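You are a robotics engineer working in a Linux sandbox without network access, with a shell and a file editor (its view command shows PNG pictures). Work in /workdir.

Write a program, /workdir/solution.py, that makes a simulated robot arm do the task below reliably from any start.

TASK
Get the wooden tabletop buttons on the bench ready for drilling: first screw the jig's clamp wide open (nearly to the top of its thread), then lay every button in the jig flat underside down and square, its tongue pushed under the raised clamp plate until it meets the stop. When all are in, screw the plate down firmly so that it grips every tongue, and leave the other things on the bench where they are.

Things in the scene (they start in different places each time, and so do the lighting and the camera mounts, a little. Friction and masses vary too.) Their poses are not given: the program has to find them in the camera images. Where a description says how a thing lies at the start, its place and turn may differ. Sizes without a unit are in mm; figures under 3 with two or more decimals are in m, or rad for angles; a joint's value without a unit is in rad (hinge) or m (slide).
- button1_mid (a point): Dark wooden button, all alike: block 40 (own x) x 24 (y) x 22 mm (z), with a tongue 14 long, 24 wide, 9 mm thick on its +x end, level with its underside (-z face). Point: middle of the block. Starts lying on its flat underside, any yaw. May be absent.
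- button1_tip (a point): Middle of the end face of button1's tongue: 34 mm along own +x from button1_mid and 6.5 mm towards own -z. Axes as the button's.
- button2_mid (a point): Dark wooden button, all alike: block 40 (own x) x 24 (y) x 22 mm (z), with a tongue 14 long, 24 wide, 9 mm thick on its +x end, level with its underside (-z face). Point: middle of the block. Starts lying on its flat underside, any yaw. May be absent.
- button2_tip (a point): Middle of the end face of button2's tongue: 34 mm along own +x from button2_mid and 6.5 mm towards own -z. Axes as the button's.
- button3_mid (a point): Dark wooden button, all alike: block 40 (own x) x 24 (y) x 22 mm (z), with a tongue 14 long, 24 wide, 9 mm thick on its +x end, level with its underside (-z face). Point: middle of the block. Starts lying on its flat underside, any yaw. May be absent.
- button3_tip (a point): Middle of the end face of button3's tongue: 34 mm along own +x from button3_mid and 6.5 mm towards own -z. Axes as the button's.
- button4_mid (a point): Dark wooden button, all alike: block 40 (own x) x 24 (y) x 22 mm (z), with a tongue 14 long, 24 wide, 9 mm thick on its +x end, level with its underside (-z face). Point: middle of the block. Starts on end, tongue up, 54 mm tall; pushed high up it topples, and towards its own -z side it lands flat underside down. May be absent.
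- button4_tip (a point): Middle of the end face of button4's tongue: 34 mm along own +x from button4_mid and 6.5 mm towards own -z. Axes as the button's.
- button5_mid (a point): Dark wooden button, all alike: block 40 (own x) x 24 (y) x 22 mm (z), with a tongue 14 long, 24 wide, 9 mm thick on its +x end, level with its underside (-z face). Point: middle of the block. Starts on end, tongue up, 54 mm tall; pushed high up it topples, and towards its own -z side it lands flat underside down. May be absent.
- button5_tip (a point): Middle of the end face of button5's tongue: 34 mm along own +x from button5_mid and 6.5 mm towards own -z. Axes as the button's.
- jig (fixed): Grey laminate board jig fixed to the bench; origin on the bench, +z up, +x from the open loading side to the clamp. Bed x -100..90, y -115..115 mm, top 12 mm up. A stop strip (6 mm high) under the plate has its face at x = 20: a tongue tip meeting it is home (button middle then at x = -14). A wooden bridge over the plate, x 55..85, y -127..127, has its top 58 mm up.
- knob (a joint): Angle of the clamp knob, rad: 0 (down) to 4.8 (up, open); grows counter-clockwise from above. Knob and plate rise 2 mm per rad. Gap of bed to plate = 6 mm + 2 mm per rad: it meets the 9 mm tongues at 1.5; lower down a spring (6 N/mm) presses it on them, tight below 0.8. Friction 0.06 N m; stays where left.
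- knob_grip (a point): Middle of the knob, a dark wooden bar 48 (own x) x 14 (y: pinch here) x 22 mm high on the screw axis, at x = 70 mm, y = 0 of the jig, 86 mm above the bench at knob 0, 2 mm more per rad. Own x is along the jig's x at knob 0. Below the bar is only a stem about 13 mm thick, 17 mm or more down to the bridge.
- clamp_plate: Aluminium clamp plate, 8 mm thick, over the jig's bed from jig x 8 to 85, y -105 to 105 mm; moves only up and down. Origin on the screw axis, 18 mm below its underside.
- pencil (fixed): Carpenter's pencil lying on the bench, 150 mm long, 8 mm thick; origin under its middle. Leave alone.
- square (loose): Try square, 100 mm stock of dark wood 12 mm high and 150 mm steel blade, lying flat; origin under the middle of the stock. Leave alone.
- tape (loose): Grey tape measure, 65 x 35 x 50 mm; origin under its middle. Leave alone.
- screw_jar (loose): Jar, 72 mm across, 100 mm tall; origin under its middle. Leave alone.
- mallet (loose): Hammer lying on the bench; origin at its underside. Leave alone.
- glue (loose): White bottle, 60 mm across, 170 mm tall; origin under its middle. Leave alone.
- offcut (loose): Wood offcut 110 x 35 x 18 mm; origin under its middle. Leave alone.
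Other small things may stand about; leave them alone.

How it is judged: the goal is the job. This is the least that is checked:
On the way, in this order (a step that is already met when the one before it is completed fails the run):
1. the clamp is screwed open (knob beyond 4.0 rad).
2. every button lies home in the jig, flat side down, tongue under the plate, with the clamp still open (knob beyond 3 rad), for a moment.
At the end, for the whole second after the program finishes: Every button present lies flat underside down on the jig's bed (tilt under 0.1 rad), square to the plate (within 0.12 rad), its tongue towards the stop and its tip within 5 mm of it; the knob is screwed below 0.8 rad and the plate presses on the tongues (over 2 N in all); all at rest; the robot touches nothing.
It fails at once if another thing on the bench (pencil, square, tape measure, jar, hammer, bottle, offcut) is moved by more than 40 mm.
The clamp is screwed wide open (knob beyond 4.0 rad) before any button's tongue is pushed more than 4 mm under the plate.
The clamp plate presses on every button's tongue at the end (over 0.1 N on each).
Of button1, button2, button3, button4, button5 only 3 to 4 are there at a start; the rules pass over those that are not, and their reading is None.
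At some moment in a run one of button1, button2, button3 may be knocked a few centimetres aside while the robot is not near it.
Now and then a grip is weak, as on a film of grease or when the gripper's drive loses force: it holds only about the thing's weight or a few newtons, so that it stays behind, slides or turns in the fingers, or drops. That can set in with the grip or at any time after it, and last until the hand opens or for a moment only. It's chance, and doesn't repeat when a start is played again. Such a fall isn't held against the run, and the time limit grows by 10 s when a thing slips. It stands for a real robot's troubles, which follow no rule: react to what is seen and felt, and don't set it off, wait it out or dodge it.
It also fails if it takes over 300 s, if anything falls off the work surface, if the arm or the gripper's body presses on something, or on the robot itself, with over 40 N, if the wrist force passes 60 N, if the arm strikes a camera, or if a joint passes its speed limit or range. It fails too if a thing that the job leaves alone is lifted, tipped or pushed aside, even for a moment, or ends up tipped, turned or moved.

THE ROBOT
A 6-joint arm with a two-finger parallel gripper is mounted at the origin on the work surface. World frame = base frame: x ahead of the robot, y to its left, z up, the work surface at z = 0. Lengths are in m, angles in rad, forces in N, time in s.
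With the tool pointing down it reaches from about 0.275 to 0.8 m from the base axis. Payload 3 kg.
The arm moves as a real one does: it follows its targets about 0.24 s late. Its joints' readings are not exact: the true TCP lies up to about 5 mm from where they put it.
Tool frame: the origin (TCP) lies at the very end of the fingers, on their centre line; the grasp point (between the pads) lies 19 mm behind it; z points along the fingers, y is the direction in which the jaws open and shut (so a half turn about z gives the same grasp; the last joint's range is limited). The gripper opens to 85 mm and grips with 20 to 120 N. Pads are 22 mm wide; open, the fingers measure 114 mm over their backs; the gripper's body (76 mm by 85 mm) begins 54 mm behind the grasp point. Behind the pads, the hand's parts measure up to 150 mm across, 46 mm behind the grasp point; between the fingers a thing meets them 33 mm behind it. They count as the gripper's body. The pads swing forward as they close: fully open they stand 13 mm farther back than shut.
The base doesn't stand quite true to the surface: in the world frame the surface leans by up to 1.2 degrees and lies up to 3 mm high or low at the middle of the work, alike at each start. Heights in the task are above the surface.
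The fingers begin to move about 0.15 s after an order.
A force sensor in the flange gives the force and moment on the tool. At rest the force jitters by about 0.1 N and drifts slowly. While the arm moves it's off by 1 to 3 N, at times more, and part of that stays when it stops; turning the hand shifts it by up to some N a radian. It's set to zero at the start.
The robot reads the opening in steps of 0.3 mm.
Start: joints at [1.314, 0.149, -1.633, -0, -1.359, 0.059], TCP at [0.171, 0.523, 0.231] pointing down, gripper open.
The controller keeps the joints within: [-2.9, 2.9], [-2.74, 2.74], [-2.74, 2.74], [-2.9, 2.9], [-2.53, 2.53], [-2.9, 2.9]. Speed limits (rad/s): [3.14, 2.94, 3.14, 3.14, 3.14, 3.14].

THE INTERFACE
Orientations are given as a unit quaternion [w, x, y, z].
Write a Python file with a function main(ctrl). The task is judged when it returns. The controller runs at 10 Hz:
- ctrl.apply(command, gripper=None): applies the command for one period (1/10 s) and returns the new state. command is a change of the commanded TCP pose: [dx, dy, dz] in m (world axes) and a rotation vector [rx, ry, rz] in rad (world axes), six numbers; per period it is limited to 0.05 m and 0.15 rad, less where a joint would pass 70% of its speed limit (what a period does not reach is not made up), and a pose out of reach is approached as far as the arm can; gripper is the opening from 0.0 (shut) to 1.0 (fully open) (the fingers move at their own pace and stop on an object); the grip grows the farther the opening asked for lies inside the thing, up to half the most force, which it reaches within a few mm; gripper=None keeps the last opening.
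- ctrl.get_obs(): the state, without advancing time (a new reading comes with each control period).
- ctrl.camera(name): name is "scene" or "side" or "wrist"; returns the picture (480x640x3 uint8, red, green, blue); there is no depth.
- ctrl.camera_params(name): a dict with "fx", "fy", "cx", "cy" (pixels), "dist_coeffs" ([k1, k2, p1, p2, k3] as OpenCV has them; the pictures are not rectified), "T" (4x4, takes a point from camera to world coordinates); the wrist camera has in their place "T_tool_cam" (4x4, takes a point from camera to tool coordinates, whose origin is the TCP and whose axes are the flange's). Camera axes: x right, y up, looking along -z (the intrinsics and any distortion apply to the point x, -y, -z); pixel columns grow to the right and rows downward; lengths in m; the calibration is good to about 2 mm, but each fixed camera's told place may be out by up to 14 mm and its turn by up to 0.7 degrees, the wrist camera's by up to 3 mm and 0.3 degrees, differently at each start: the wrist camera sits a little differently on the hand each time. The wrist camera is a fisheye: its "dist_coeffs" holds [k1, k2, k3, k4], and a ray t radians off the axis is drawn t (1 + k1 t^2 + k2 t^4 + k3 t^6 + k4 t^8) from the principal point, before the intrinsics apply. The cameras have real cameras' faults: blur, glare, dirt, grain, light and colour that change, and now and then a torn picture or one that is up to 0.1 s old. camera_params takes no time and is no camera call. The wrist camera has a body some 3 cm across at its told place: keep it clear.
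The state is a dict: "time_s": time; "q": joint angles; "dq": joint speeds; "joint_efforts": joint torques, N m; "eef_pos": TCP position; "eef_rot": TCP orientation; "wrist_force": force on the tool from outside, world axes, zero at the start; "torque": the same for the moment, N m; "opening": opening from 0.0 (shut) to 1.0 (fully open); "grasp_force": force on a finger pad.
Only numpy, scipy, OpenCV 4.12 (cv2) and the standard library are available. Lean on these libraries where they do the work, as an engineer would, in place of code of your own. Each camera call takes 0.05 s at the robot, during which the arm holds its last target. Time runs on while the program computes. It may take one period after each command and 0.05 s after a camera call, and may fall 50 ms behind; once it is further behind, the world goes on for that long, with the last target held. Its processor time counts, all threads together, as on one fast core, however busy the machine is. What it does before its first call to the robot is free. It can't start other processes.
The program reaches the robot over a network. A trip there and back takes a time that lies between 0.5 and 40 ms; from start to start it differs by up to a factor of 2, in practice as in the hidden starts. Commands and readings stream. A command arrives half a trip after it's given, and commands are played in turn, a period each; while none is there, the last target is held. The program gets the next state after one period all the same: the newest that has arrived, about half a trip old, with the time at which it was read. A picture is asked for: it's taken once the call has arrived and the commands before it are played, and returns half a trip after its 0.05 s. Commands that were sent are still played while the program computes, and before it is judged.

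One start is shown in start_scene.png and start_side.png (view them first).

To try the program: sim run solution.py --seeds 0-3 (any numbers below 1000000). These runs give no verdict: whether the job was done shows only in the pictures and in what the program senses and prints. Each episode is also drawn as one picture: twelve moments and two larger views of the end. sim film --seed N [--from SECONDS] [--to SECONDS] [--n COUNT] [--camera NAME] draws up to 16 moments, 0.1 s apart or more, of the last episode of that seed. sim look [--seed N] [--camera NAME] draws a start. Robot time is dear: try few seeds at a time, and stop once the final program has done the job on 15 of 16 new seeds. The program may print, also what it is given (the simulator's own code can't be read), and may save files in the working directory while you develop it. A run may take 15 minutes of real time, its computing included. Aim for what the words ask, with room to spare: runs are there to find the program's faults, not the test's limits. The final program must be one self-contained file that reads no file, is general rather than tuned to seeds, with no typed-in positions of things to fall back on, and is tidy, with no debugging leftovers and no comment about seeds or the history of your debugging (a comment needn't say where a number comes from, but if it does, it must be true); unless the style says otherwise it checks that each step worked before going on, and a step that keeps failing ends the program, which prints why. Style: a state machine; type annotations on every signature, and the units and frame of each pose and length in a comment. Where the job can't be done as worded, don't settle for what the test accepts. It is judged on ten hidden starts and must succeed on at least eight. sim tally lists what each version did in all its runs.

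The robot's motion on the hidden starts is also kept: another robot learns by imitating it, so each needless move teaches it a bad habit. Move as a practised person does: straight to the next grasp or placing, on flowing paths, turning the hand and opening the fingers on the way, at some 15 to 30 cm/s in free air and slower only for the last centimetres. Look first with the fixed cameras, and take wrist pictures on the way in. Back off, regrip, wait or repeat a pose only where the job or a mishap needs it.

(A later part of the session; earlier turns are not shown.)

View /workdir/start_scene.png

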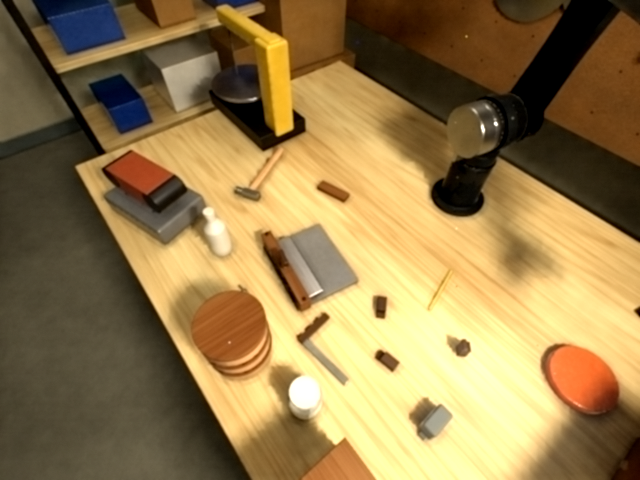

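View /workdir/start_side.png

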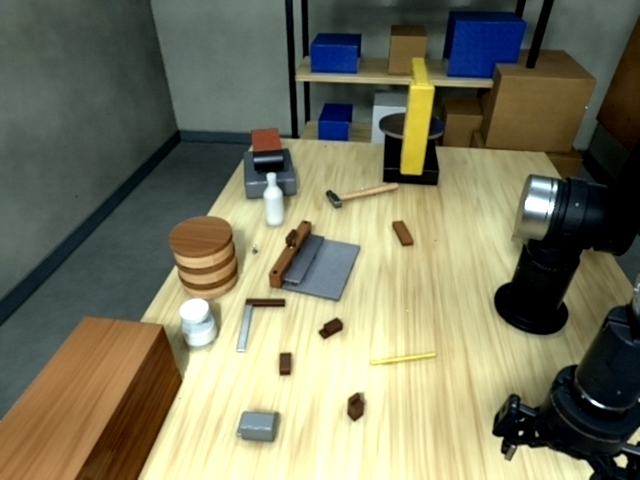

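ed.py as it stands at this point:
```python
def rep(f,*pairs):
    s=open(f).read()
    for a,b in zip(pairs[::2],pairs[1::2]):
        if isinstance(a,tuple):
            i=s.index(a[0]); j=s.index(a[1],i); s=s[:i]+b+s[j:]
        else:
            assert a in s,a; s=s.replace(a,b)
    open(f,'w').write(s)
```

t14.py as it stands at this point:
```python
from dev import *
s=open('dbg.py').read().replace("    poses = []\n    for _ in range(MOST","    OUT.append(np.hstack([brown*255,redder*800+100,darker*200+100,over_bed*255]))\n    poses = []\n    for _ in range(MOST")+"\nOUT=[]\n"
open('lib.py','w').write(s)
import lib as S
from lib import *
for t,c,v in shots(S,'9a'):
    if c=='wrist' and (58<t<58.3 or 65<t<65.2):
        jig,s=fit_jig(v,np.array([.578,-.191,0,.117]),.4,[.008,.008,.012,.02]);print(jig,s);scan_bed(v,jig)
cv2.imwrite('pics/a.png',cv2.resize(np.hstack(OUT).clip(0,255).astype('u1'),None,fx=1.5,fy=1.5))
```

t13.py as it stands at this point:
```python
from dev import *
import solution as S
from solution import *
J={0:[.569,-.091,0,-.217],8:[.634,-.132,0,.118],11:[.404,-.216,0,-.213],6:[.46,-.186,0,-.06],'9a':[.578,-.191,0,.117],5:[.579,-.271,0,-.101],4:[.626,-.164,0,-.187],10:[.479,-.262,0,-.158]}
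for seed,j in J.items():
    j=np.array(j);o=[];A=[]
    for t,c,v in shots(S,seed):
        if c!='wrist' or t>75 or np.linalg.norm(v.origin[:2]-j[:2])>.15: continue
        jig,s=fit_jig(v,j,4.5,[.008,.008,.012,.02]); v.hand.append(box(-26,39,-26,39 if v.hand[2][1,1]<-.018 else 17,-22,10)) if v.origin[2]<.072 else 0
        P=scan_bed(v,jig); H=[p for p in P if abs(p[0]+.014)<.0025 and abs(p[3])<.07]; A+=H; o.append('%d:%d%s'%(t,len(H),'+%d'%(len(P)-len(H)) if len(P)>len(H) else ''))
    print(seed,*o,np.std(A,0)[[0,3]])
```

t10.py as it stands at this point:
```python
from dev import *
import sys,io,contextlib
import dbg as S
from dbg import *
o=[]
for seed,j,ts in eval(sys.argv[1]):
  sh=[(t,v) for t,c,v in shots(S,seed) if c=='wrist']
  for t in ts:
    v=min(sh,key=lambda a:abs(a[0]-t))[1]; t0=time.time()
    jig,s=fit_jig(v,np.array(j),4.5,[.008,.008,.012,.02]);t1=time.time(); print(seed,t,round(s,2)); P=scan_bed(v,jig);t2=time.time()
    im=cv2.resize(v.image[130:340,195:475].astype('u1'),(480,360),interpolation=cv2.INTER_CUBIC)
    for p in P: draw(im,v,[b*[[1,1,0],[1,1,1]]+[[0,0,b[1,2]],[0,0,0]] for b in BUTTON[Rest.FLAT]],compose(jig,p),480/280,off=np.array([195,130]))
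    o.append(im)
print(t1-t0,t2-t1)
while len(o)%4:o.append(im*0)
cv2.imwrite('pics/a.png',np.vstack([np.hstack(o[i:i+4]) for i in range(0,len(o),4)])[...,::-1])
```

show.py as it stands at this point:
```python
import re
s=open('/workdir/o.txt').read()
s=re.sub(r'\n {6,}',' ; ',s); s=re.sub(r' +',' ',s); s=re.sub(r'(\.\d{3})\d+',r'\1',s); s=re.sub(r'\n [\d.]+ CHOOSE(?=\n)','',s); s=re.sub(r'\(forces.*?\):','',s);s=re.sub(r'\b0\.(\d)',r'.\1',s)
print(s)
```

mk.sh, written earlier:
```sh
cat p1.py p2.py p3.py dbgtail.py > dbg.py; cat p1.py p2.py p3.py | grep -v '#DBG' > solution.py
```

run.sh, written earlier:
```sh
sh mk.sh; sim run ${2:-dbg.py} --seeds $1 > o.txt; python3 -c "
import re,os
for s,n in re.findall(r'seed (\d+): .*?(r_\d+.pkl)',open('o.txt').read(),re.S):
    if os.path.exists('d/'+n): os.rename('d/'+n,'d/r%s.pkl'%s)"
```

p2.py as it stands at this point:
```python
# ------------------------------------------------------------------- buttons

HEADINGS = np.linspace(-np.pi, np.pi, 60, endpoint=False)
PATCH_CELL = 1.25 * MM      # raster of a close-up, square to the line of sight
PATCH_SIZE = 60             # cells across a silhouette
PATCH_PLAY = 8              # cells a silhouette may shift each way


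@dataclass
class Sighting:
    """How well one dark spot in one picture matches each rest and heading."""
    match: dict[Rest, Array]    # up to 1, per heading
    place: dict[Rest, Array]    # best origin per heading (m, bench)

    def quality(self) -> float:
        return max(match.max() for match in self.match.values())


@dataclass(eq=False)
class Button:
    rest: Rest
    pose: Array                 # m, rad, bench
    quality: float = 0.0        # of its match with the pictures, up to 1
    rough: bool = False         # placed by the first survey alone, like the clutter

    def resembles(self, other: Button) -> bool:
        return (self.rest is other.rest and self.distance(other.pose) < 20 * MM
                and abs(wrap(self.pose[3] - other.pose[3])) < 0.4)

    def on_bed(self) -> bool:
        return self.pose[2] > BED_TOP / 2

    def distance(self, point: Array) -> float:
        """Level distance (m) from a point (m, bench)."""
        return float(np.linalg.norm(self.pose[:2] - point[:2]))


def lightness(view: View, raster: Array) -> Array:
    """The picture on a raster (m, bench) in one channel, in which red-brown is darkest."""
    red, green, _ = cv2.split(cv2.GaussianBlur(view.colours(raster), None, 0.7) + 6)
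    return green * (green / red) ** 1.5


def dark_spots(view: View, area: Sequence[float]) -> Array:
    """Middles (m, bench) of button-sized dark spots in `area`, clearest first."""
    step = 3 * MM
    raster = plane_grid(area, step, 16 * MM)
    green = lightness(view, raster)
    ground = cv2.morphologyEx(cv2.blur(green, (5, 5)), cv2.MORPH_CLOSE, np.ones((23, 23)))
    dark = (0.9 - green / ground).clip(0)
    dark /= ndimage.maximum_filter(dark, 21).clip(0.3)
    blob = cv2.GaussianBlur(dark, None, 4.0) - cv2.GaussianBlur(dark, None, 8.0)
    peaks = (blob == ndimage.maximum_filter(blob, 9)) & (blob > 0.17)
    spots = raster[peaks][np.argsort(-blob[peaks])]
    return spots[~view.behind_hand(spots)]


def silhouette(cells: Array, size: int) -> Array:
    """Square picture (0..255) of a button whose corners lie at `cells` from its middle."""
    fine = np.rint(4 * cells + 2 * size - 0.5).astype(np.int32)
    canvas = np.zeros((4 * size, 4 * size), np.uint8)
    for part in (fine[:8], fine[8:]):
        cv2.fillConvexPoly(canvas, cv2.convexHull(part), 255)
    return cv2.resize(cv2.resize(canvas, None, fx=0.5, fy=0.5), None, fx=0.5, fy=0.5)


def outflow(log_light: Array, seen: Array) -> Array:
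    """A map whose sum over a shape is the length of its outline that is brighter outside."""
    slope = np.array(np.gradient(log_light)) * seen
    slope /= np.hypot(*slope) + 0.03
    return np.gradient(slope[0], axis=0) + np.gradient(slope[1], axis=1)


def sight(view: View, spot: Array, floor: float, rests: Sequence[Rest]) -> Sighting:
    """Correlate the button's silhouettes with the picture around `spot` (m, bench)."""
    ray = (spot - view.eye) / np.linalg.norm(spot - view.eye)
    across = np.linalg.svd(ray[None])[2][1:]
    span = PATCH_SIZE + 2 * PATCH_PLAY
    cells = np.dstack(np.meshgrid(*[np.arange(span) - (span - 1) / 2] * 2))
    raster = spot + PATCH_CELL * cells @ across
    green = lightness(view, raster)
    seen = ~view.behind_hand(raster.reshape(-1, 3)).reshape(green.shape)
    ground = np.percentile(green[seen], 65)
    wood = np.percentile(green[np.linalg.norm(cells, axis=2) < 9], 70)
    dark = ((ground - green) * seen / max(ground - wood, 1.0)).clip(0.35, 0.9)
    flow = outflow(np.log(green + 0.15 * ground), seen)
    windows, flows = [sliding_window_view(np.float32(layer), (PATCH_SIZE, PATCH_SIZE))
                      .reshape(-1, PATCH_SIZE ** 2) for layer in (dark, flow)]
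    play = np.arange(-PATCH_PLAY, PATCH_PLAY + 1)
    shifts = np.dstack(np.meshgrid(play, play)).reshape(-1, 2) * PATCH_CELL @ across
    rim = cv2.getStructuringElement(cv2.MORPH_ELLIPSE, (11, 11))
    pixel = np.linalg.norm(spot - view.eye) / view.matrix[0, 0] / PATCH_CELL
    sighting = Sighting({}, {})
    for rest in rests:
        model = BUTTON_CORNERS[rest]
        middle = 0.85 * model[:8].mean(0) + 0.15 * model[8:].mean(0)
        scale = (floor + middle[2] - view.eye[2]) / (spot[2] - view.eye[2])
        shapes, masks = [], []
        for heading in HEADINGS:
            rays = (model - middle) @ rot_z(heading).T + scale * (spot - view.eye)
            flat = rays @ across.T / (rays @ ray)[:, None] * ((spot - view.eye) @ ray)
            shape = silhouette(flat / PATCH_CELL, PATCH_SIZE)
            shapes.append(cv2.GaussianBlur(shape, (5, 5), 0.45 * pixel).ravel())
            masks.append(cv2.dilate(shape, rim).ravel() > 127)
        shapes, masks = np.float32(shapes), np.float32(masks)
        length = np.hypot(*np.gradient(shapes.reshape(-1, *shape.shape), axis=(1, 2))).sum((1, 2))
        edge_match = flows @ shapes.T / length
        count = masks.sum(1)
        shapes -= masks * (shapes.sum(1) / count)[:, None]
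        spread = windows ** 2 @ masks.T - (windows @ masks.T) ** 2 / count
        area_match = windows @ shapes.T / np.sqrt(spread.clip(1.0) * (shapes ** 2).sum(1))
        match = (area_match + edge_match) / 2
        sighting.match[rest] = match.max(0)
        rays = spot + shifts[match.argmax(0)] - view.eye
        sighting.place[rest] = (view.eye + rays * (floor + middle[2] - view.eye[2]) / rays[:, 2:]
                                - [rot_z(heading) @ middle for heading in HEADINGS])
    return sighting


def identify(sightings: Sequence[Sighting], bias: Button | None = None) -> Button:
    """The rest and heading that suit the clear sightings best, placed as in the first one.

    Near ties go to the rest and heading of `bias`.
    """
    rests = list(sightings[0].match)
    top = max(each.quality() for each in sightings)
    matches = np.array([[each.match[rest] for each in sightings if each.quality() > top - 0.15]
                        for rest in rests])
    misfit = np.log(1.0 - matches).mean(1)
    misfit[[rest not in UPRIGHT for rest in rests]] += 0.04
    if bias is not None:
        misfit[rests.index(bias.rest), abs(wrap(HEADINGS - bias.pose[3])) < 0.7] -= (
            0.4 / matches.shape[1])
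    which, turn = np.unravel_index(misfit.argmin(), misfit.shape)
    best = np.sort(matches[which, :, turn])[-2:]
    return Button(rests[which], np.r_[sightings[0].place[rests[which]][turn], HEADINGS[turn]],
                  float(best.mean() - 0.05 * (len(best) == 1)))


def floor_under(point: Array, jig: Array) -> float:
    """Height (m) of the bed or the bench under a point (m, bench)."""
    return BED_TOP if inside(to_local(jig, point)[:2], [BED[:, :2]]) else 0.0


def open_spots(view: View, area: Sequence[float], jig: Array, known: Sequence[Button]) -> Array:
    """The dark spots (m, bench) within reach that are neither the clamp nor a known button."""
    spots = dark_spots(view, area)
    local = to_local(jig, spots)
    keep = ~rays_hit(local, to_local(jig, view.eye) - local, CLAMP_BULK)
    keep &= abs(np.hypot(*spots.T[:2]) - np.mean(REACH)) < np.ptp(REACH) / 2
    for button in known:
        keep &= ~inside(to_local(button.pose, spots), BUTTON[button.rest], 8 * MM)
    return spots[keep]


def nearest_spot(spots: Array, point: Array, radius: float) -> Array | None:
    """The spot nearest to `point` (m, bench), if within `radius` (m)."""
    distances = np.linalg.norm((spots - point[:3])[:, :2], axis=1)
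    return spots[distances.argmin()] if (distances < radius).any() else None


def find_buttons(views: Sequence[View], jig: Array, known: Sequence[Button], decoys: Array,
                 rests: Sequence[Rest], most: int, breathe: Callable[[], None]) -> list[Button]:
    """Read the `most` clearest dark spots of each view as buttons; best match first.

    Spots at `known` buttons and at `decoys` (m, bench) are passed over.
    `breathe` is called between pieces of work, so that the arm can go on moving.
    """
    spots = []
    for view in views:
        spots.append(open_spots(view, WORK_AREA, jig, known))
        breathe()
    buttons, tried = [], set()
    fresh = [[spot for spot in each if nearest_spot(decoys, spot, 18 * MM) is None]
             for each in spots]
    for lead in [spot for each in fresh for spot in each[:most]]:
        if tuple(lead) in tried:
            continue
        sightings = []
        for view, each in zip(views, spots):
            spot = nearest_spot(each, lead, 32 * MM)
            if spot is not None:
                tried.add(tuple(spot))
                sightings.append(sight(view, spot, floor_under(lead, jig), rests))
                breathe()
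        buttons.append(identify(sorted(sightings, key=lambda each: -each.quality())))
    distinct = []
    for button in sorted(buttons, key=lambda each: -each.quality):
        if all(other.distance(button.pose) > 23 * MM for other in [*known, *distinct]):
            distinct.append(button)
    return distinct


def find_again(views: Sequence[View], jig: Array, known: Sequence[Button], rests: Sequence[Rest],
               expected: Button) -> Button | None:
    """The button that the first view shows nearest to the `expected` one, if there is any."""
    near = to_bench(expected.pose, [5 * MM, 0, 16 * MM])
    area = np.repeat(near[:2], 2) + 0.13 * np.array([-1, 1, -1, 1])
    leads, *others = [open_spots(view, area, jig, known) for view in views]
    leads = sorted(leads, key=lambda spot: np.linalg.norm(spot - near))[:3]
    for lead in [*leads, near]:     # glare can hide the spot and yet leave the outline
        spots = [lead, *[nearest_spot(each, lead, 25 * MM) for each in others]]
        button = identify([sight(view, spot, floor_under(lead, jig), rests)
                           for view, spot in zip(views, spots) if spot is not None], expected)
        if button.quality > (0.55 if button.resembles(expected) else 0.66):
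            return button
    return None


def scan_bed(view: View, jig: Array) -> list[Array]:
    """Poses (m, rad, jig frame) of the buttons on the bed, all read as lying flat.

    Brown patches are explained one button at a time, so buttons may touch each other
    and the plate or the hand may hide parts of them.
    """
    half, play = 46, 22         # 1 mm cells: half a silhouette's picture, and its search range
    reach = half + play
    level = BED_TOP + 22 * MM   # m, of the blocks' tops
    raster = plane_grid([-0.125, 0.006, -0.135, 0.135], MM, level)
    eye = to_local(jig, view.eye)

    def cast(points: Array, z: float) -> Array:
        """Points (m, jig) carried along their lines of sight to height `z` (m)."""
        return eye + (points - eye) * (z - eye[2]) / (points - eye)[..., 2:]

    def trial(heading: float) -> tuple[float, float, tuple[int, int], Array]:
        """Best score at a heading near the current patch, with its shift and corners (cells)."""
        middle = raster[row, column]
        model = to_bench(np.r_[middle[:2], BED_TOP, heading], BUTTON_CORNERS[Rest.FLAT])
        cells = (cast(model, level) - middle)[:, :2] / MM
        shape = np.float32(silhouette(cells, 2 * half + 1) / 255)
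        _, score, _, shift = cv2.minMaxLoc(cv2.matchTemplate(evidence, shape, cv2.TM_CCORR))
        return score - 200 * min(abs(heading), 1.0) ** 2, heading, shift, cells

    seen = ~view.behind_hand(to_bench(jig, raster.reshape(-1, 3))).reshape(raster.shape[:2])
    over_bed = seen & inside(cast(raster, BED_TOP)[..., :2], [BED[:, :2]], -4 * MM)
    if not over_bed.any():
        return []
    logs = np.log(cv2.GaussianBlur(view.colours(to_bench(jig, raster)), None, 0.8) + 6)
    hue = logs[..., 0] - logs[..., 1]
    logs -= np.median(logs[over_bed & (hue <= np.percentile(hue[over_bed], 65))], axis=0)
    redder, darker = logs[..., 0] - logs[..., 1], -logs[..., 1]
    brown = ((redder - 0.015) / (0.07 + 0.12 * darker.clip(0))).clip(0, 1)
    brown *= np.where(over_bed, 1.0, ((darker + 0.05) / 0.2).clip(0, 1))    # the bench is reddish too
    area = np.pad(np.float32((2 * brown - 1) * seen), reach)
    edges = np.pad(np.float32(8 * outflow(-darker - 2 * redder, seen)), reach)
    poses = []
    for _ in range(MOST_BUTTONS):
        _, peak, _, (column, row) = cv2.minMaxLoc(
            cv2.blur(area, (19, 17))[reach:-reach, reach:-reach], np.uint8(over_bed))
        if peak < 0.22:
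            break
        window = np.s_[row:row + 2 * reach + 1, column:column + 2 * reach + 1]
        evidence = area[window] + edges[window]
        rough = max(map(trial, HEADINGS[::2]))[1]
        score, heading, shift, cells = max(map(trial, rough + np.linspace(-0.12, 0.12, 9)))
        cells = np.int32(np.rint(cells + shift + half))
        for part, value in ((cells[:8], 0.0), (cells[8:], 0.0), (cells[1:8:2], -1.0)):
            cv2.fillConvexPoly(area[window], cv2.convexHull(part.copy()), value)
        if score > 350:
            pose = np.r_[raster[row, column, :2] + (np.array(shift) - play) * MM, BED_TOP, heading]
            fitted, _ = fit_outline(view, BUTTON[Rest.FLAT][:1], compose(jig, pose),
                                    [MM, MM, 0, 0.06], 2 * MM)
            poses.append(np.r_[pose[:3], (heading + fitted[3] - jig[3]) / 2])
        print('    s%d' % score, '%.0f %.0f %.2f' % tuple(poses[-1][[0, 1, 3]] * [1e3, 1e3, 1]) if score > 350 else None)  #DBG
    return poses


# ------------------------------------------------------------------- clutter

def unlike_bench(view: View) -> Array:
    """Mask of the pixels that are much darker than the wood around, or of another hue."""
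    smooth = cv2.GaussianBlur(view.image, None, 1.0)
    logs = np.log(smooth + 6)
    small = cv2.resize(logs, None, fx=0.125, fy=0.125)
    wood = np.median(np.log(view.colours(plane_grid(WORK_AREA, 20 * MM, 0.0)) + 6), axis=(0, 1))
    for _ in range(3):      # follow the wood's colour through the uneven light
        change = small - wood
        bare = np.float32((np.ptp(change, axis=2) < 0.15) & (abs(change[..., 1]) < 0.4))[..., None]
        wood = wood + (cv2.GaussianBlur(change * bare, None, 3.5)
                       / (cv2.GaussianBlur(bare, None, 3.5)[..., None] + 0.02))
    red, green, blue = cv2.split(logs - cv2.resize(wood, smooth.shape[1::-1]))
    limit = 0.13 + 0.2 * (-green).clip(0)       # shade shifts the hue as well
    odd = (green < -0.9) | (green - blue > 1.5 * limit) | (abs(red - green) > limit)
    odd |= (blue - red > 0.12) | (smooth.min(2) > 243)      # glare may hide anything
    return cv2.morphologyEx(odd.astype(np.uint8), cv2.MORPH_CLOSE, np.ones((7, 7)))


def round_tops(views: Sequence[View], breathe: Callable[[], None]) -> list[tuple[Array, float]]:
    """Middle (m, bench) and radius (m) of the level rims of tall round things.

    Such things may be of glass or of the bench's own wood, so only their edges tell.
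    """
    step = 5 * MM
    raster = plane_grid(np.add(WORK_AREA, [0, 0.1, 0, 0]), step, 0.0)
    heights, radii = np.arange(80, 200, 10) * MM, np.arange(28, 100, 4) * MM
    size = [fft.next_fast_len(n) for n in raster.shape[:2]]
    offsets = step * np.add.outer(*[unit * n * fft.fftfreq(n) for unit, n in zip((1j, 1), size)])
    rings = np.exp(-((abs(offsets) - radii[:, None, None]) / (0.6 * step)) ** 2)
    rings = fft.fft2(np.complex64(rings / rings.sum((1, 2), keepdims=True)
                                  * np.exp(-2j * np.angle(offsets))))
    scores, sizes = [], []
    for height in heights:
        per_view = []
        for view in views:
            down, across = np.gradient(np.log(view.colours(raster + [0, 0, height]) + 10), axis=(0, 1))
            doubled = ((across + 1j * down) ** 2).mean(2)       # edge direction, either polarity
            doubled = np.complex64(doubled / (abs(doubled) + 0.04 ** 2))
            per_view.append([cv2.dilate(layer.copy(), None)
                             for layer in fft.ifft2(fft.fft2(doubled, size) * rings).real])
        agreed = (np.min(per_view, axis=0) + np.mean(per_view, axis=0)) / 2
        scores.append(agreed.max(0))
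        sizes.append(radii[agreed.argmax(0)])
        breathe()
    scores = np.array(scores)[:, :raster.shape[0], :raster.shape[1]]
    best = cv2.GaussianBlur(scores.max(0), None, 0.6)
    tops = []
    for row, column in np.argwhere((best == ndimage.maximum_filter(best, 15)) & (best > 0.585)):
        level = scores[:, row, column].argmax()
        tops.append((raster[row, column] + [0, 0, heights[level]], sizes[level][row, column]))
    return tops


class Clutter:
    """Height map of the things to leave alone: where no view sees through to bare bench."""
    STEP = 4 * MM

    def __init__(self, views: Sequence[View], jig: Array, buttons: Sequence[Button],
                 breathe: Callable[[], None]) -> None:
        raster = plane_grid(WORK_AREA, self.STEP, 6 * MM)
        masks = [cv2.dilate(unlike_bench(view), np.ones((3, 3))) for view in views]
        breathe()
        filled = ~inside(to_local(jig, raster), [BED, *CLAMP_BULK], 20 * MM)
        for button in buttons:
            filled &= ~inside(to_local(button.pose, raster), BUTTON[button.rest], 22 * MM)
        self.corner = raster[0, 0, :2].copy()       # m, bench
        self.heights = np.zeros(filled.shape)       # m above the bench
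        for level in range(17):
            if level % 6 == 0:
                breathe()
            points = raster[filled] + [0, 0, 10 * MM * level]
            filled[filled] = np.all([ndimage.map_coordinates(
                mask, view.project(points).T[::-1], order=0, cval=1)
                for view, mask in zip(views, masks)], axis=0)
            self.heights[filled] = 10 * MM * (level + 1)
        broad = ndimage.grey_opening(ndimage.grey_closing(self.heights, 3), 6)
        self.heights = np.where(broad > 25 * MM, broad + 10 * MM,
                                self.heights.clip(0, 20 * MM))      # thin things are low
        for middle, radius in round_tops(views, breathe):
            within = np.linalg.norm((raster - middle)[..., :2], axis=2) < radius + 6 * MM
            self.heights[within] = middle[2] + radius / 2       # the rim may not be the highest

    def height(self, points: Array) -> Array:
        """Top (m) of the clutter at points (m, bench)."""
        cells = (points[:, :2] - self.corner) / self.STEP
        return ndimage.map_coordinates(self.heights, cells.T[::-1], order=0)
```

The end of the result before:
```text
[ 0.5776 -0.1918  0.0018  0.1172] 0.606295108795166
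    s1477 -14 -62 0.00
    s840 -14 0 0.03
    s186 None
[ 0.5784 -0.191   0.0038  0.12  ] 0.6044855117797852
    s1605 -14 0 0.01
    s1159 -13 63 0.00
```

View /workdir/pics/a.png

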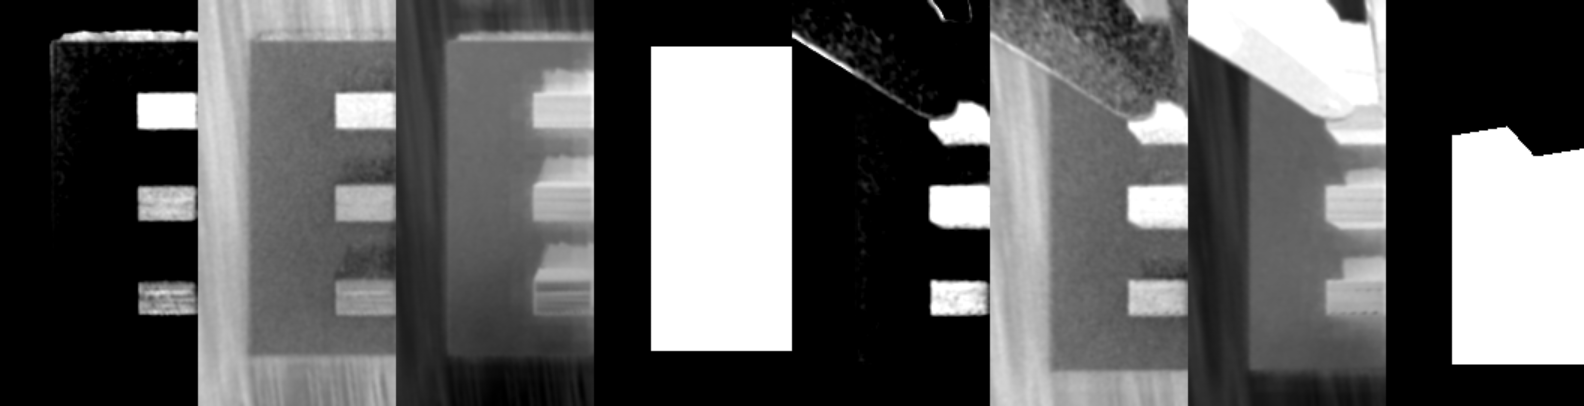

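```bash
cd /workdir; python3 - <<'E'
from ed import rep
rep('p2.py',("    logs -= np.median(logs[over_bed &","    brown *= np.where"),"""    bare = over_bed & (hue <= np.percentile(hue[over_bed], 65))
    plane = np.dstack([raster[..., :2], np.ones(seen.shape)])       # for the light's slope
    logs -= plane @ np.linalg.lstsq(plane[bare][::5], logs[bare][::5], rcond=None)[0]
    redder, darker = logs[..., 0] - logs[..., 1], -logs[..., 1]
    brown = ((redder - 0.01) / (0.06 + 0.06 * darker.clip(0))).clip(0, 1)
""","    area = np.pad(np.float32((2 * brown - 1) * seen), reach)","    vote = np.maximum(2 * brown, 1.5 * darker.clip(0, 0.4)) - 1     # shade may be a button's side\n    area = np.pad(np.float32(vote * seen), reach)","if not over_bed.any():","if over_bed.sum() < 1000:","-darker - 2 * redder","-darker - 3 * redder")
E
sh mk.sh; python3 t14.py; OMP_NUM_THREADS=1 python3 t13.py;  OMP_NUM_THREADS=1 python3 t10.py "[('0a',[.569,-.091,0,-.217],[36.3,42,64.4]),('1b',[.57,-.2236,0,.193],[55.7,57,59.7,65.9,72])]" | tr '\n' ' '
```

```text
[ 0.5776 -0.1918  0.0018  0.1172] 0.606295108795166
    s1661 -14 -62 0.00
    s1578 -14 0 0.03
    s1155 -14 63 -0.02
[ 0.5784 -0.191   0.0038  0.12  ] 0.6044855117797852
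    s1741 -14 0 0.01
    s1536 -13 63 0.00
0 4:0 10:0 18:1 27:1 30:2 37:2 40:3 47:3 50:4 58:4 [0.0005 0.0108]
8 4:0 11:0 20:1 28:1 31:2 39:2 42:3 50:3 53:4 61:4 [0.0005 0.0191]
11 4:0 11:0 20:1 28:1 31:2 44:2 47:3 54:3 57:2+2 59:3+1 64:4 72:4 [0.0005 0.0196]
6 4:0 10:0 19:1 28:0+1 31:1+1 33:1 37:1 41:2 50:2 53:3 61:3 [0.0006 0.0178]
9a 4:0 11:0 22:1 31:1 34:2 40:1 44:2+1 49:3 58:3 58:3 65:2 65:2 66:2 73:3 73:3 [0.0004 0.0189]
5 4:0 11:0 22:1 30:1 33:2 42:2 45:3 53:0 57:3+1 62:4 71:4 [0.0005 0.0094]
4 4:0 11:0 19:1 27:1 30:2 38:2 41:3 50:3 53:4 61:4 [0.0005 0.0138]
10 4:0 10:0 21:1 29:1 32:2 42:2 46:2+1 51:3 59:3 [0.0005 0.0131]
0a 36.3 0.57     s1822 -20 -81 -0.02 0a 42 0.58     s1980 -25 -80 -3.14 0a 64.4 0.57     s1630 -14 -28 0.00     s489 -53 -76 -0.41 1b 55.7 0.68     s2429 -26 -42 -0.15     s1340 -13 26 0.03     s1580 -15 78 -0.01     s668 -17 -20 -0.14 1b 57 0.64     s1902 -27 -43 -0.09     s1092 -17 -21 -0.13     s1417 -14 27 -0.05     s1459 -15 79 0.00 1b 59.7 0.65     s1960 -28 -43 -0.11     s1320 -16 -20 -0.08     s1466 -15 28 0.01     s1683 -15 79 0.01 1b 65.9 0.62     s1814 -15 -77 0.00     s1654 -16 -17 -0.16     s1495 -14 27 0.00     s1812 -14 78 0.01 1b 72 0.68     s1700 -15 -79 -0.02     s1662 -17 -21 0.00     s1345 -14 27 -0.01     s1494 -15 79 -0.00 0.014405250549316406 0.15720820426940918
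```

```bash
cd /workdir; cat > inj1.py <<'E'
_step=Arm.step; N=[0,0]
WHEN=[[9,14,99,19,99,22],[6,99,17,99,20,12]]
def step(self):
    if self.held_width and self.held_width>.02:
        N[1]+=1; W=WHEN[int(self.ctrl.camera_params('scene')['T'][0][3]*1e6)%2]
        if N[0]<len(W) and N[1]==W[N[0]]: print('    INJECT',self.pose()[:3]); self.gap_order=self.held_width+.004
    elif N[1]: N[:]=N[0]+1,0
    _step(self)
Arm.step=step
E
cat > inj2.py <<'E'
_load=Job.load;_stage=Job.stage; N=[0]
def load(self):
    if N[0]==0:
        N[0]=1; self.grip=rolling_grips(1)[0] if abs(wrap(self.button.pose[3]+1.57))<1.57 else rolling_grips(1)[1]; print('    INJECT roll'); _stage(self); self.button=None; self.interrupted=State.LOAD; return State.RECOVER
    return _load(self)
def stage(self):
    if N[0]==1 and self.grip.lean:
        N[0]=2; g=self.grip; self.grip=Grip(g.turn,g.width,g.tips,-g.lean); print('    INJECT roll back'); _stage(self); self.button=None; return State.RECOVER
    return _stage(self)
Job.load=load;Job.stage=stage
E
sed -i 's/^print(s)/print(re.sub(r" ; s\\d+ -1[345] -?\\d+ -?\\.0[0-4]"," ok",s))/' show.py
sh mk.sh; cat dbg.py inj1.py > i1.py; cat dbg.py inj2.py > i2.py; sh run.sh 2,3 i1.py; python3 show.py; sh run.sh 7 i2.py; python3 show.py
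```

```text
seed 2: ran (52.72 s, .97 s of it while the program computed)
 peaks  {'wrist_N': 24.73, 'joint_speed': .42}
 printed:
 r_893599.pkl
 .0 SURVEY ; | [ .583 -.165 -0. -.176] | 1.548 | [.003 .000 .000] | FLAT 493 322 1.15 q0.90 | FLAT 610 273 -.73 q0.89 | END 528 38 2.83 q0.88 | END 465 214 -2.72 q0.85 | FLAT 285 -265 -1.47 q0.67 ; jig [ .576 -.190 .000 -.187] .71 ; knob 1.57 1.59 .69
 4.6 OPEN_CLAMP ; grip 13.7 11 ; knob 4.55 4.53 .65
 10.5 INSPECT ; support .68 END 520 13 2.83 q0.88 -> END 524 16 2.85 q0.73 ; cost .0
 12.7 TOPPLE
 13.8 INSPECT ; support .71 FLAT 494 25 2.85 q0.73 -> FLAT 496 25 2.85 q0.74 ; cost .0
 14.6 LOAD ; grip 23.4 22 ; INJECT [.491 .024 .018 ]
 LOAD: the grip slipped
 16.8 RECOVER
 17.0 INSPECT ; surprise FLAT 485 -4 2.72 q0.67 ; support .53 FLAT 496 25 2.85 q0.74 -> FLAT 485 -4 2.75 q0.81 ; cost .0
 18.2 INSPECT ; support .55 FLAT 485 -4 2.75 q0.81 -> FLAT 486 -4 2.74 q0.63 ; cost .0
 19.4 LOAD ; grip 22.8 0
 LOAD: the grip slipped
 20.9 RECOVER
 21.2 INSPECT ; support .56 FLAT 486 -4 2.74 q0.63 -> FLAT 486 -4 2.74 q0.62 ; cost .0
 22.1 LOAD ; grip 22.8 0
 LOAD: the grip slipped
 23.6 RECOVER
 23.9 INSPECT ; support .59 FLAT 486 -4 2.74 q0.62 -> FLAT 486 -4 2.74 q0.63 ; cost .0
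 24.9 LOAD ; grip 22.8 0
 LOAD: the grip slipped
 26.4 RECOVER
 26.7 INSPECT ; support .58 FLAT 486 -4 2.74 q0.63 -> FLAT 486 -4 2.74 q0.62 ; cost .0
 27.7 LOAD ; grip 22.8 0
 LOAD: the grip slipped
 29.2 RECOVER
 29.5 INSPECT ; support .57 FLAT 486 -4 2.74 q0.62 -> FLAT 487 -4 2.75 q0.62 ; cost .0
 30.5 LOAD ; grip 22.8 0
 LOAD: the grip slipped
 32.0 RECOVER
 32.3 INSPECT ; support .57 FLAT 487 -4 2.75 q0.62 -> FLAT 486 -4 2.75 q0.62 ; cost .0
 33.2 LOAD ; grip 22.8 0
 LOAD: the grip slipped
 34.8 RECOVER
 35.1 INSPECT ; support .57 FLAT 486 -4 2.75 q0.62 -> FLAT 487 -3 2.75 q0.62 ; cost .0
 36.0 LOAD ; grip 22.8 0
 LOAD: the grip slipped
 37.6 RECOVER
 37.9 INSPECT ; support .55 FLAT 487 -3 2.75 q0.62 -> FLAT 487 -3 2.75 q0.62 ; cost .0
 38.9 LOAD ; grip 22.8 0
 LOAD: the grip slipped
 40.4 RECOVER
 40.7 INSPECT ; support .57 FLAT 487 -3 2.75 q0.62 -> FLAT 487 -3 2.76 q0.62 ; cost .0
 41.6 LOAD ; grip 22.8 0
 LOAD: the grip slipped
 43.1 RECOVER
 43.4 INSPECT ; support .57 FLAT 487 -3 2.76 q0.62 -> FLAT 487 -3 2.76 q0.61 ; cost .0
 44.4 LOAD ; grip 22.8 0
 LOAD: the grip slipped
 45.9 RECOVER
 46.2 INSPECT ; support .58 FLAT 487 -3 2.76 q0.61 -> FLAT 487 -3 2.76 q0.61 ; cost .0
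 47.1 LOAD ; grip 22.8 0
 LOAD: the grip slipped
 48.6 RECOVER
 48.9 INSPECT ; support .57 FLAT 487 -3 2.76 q0.61 -> FLAT 487 -3 2.76 q0.61 ; cost .0
 49.9 LOAD ; grip 22.8 0
 LOAD: the grip slipped
 Stopped: step RECOVER keeps failing.
seed 3: ran (147.78 s, 7.21 s of it while the program computed)
 peaks  {'wrist_N': 27.68, 'joint_speed': .68}
 printed:
 r_895432.pkl
 .0 SURVEY ; | [ .409 -.286 -0. .034] | 1.007 | [.001 .000 .001] | FLAT 501 212 -2.51 q0.92 | FLAT 515 -9 -3.14 q0.91 | FLAT 666 175 -1.36 q0.85 | END 449 287 2.72 q0.85 | FLAT 217 -219 -1.05 q0.70 ; jig [ .405 -.285 -.000 .029] .69 ; knob 1.57 1.01 .66
 4.6 OPEN_CLAMP ; grip 13.7 11 ; knob 4.55 4.53 .64
 10.7 INSPECT ; support .7 FLAT 511 -9 -3.14 q0.91 -> FLAT 513 -18 3.09 q0.75 ; cost .0
 13.0 LOAD ; grip 23.6 29 ; INJECT [ .511 -.021 .064]
 LOAD: the grip slipped
 15.5 RECOVER
 16.6 SEARCH ; | FLAT 497 211 -2.51 q0.92 | FLAT 509 -41 2.93 q0.92 | FLAT 662 176 -1.36 q0.85 | END 443 265 2.83 q0.84
 18.2 INSPECT ; support .68 FLAT 509 -41 2.93 q0.92 -> FLAT 511 -50 2.86 q0.74 ; cost .0
 19.7 LOAD ; grip 23.4 24 ; INJECT [ .484 -.111 .086]
 LOAD: the grip slipped
 22.8 RECOVER
 23.9 SEARCH ; | FLAT 497 211 -2.51 q0.92 | BACK 422 -79 -1.26 q0.89 | FLAT 662 176 -1.36 q0.85 | END 445 288 2.72 q0.83
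 25.8 INSPECT ; support .59 FLAT 497 211 -2.51 q0.92 -> FLAT 495 196 -2.51 q0.74 ; cost .0
 29.7 LOAD ; grip 23.6 35 ; felt -10.8
 37.3 CHECK ; s1714 -16 -78 -.10 ; s1750 -16 -78 -.08
 A loaded button does not lie home.
 37.6 INSPECT ; s1625 -16 -78 -.08 ; FLAT 392 -364 -.05 q0.00 -> FLAT 392 -364 -.05 q0.00 ; cost 1.0
 38.5 RESEAT ; grip 23.6 8
 42.0 INSPECT ; s1793 -18 -76 -.01 ; FLAT 386 -364 .03 q0.00 -> FLAT 390 -362 .02 q0.00 ; cost .0
 42.9 NUDGE ; felt [-.045 -.075 .020 -.000]
 46.5 CHECK ok
 46.5 INSPECT ; support .7 FLAT 662 176 -1.36 q0.85 -> FLAT 669 180 -1.34 q0.71 ; cost .0
 50.5 LOAD ; grip 23.4 22 ; s1190 -25 -27 -.23 ; felt -14.4
 58.7 CHECK ok ; s2243 -26 -26 -.26
 58.8 INSPECT ok ; s2168 -27 -27 -.24 ; FLAT 381 -313 -.23 q0.00 -> FLAT 380 -314 -.21 q0.00 ; cost 1.0
 60.2 RESEAT ; grip 23.6 8
 63.6 INSPECT ok ; s1913 -27 -28 .00 ; FLAT 380 -313 .03 q0.00 -> FLAT 380 -315 .03 q0.00 ; cost .0
 64.5 NUDGE ; felt [-.045 -.027 .020 -.001 ]
 68.3 CHECK ok ok
 68.4 INSPECT ; support .63 END 445 288 2.72 q0.83 -> END 448 273 2.81 q0.64 ; cost .0
 71.7 TOPPLE
 72.9 INSPECT ; support .71 FLAT 419 283 2.81 q0.64 -> FLAT 420 283 2.81 q0.73 ; cost .0
 73.7 LOAD ; grip 23.4 23 ok ok ; felt -14.2
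 81.0 CHECK ok ok ok
 81.1 INSPECT ; support .68 BACK 422 -79 -1.26 q0.89 -> BACK 424 -76 -1.23 q0.76 ; cost 20.809
 82.8 STAGE ; grip 53.3 18 ; s367 23 67 .04
 89.1 INSPECT ; support .68 LEFT 340 -210 .03 q0.76 -> LEFT 338 -201 .02 q0.65 ; cost 10.798
 92.4 STAGE ; grip 53.3 14 ; s2628 -15 -78 -.05 ok ok
 98.4 INSPECT ok ok ok ; s2312 -65 86 -.02 ; FLAT 340 -210 .03 q0.65 -> FLAT 338 -202 .01 q0.00 ; cost .0
 100.7 LOAD ; grip 23.9 43 ; felt -13.8
 106.2 CHECK ok ok ok ; s1692 -15 78 -.10 ok ok ok ; s1678 -15 78 -.10
 A loaded button does not lie home.
 107.1 INSPECT ok ok ok ; s1733 -16 78 -.10 ; FLAT 388 -208 -.07 q0.00 -> FLAT 387 -208 -.07 q0.00 ; cost 1.0
 108.3 RESEAT ; grip 24.1 27
 112.3 INSPECT ok ok ok ; s1793 -18 79 -.08 ; FLAT 381 -209 .03 q0.00 -> FLAT 385 -207 -.05 q0.00 ; cost 1.0
 113.5 RESEAT ; grip 24.1 23
 117.7 INSPECT ok ok ok ; s1904 -19 79 -.08 ; FLAT 381 -209 .03 q0.00 -> FLAT 384 -207 -.05 q0.00 ; cost 1.0
 118.8 RESEAT ; grip 24.1 22
 122.9 INSPECT ok ok ok ; s1876 -20 79 -.10 ; FLAT 381 -209 .03 q0.00 -> FLAT 383 -207 -.07 q0.00 ; cost 1.0
 124.1 RESEAT ; grip 24.1 26
 128.2 INSPECT ok ok ok ; s1914 -21 79 -.10 ; FLAT 381 -209 .03 q0.00 -> FLAT 382 -207 -.07 q0.00 ; cost 1.0
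 129.4 RESEAT ; grip 24.1 27
 133.6 INSPECT ok ok ok ; s1832 -21 79 -.08 ; FLAT 381 -209 .03 q0.00 -> FLAT 382 -207 -.05 q0.00 ; cost .0
 134.7 NUDGE ; felt [-.045 .079 .019 -.080]
 138.7 CHECK ; s2356 -15 -78 .06 ok ok ; s1658 -16 79 -.08 ok ok ok ; s1658 -16 79 -.08
 A loaded button does not lie home.
 139.7 INSPECT ok ok ok ; s1751 -16 79 -.10 ; FLAT 387 -207 -.05 q0.00 -> FLAT 387 -207 -.07 q0.00 ; cost 1.0
 141.0 RESEAT ; grip 24.1 26
 145.1 INSPECT ok ok ok ; s1738 -18 80 -.08 ; FLAT 381 -209 .03 q0.00 -> FLAT 385 -206 -.05 q0.00 ; cost 1.0
 Stopped: step RESEAT keeps failing.
seed 2 drawn, picture: /workdir/pics/film_40_2.png
seed 3 drawn, picture: /workdir/pics/film_40_3.png
2 run

seed 7: ran (90.03 s, 4.33 s of it while the program computed)
 peaks  {'wrist_N': 19.67, 'joint_speed': .57}
 printed:
 r_868895.pkl
 .0 SURVEY ; | [ .547 -.229 -0. -.111] | 1.279 | [.001 .001 .001 ] | END 510 81 1.88 q0.90 | END 473 211 2.62 q0.88 | FLAT 628 202 -1.99 q0.87 | FLAT 512 389 .00 q0.68 | FLAT 295 -209 -.84 q0.67 ; jig [ .550 -.243 .000 -.123] .68 ; knob 1.57 1.16 .69
 4.8 OPEN_CLAMP ; grip 13.7 12 ; knob 4.55 4.57 .71
 11.1 INSPECT ; support .72 END 513 67 1.88 q0.90 -> END 513 69 1.94 q0.81 ; cost .0
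 13.3 TOPPLE
 14.5 INSPECT ; support .71 FLAT 502 98 1.94 q0.81 -> FLAT 503 98 1.94 q0.75 ; cost .0
 15.4 LOAD ; INJECT roll ; grip 53.0 7
 22.5 RECOVER
 23.9 SEARCH ; | END 475 198 2.72 q0.88 | FLAT 585 211 -1.78 q0.87 | RIGHT 480 -288 -.10 q0.87 | FLAT 556 -179 1.47 q0.57 ; s2203 -66 -54 -.02
 25.6 INSPECT ; support .72 RIGHT 480 -288 -.10 q0.87 -> RIGHT 479 -288 -.12 q0.81 ; cost 10.798
 28.7 STAGE ; INJECT roll back ; grip 53.3 18
 34.0 RECOVER
 35.4 SEARCH ; | END 475 198 2.72 q0.88 | FLAT 585 211 -1.78 q0.87 | BACK 481 -286 -.10 q0.87 | END 512 -541 .10 q0.49 ; s2574 -66 -53 -.02 ; s673 4 71 -1.54
 37.1 INSPECT ; support .73 BACK 481 -286 -.10 q0.87 -> BACK 480 -287 -.11 q0.80 ; cost 10.789
 38.4 STAGE ; grip 53.3 18
 43.7 INSPECT ; support .74 RIGHT 479 -297 -.12 q0.80 -> RIGHT 479 -305 -.12 q0.82 ; cost 10.786
 45.0 STAGE ; grip 53.0 13
 50.4 INSPECT ; s2400 -65 -72 .00 ; s743 10 71 -.01 ; s1869 -108 84 -1.58 ; s-340 None ; FLAT 479 -297 -.12 q0.82 -> FLAT 477 -307 -.12 q0.00 ; cost .0
 52.5 LOAD ; grip 23.4 22 ; felt -15.2
 57.6 CHECK ok ; s404 16 82 -.01 ; s1442 -97 115 .36
 57.7 INSPECT ; support .75 END 475 198 2.72 q0.88 -> END 476 201 2.67 q0.74 ; cost .0
 60.9 TOPPLE
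 62.1 INSPECT ; support .68 FLAT 449 215 2.67 q0.74 -> FLAT 449 215 2.66 q0.74 ; cost .0
 62.9 LOAD ; grip 23.4 22 ok ; s524 12 78 -.05 ; s522 -106 112 -1.68 ; felt -14.1
 70.4 CHECK ok ok ; s327 None
 70.4 INSPECT ; support .73 FLAT 585 211 -1.78 q0.87 -> FLAT 587 214 -1.82 q0.78 ; cost .0
 73.3 LOAD ; grip 23.4 22 ok ok ; s329 None ; felt -14.1
 80.0 CHECK ok ok ok
 80.1 CHOOSE ; | FLAT 557 -405 -1.57 q0.60 | FLAT 393 -191 -2.62 q0.37 | FLAT 173 -569 -.84 q0.36
 81.4 CLOSE_CLAMP ; grip 13.7 13 ; knob .37 .35 .74 ok ok ok ; s119 None
 Done: all buttons lie home and the clamp is tight.
seed 7 drawn, picture: /workdir/pics/film_41_7.png
1 run
```

```bash
cd /workdir; python3 - <<'E'
import pickle,cv2,numpy as np
def g(s,t): return cv2.resize(min((s for s in pickle.load(open('/workdir/d/r%s.pkl'%s,'rb'))[1] if s[1]=='wrist'),key=lambda s:abs(s[0]-t))[2]['image'][130:340,195:475],(560,420),interpolation=cv2.INTER_CUBIC)
cv2.imwrite('/workdir/pics/b.png',np.hstack([g(2,22),g(7,52.4),g(7,57.7)])[...,::-1])
E
```

View /workdir/pics/b.png

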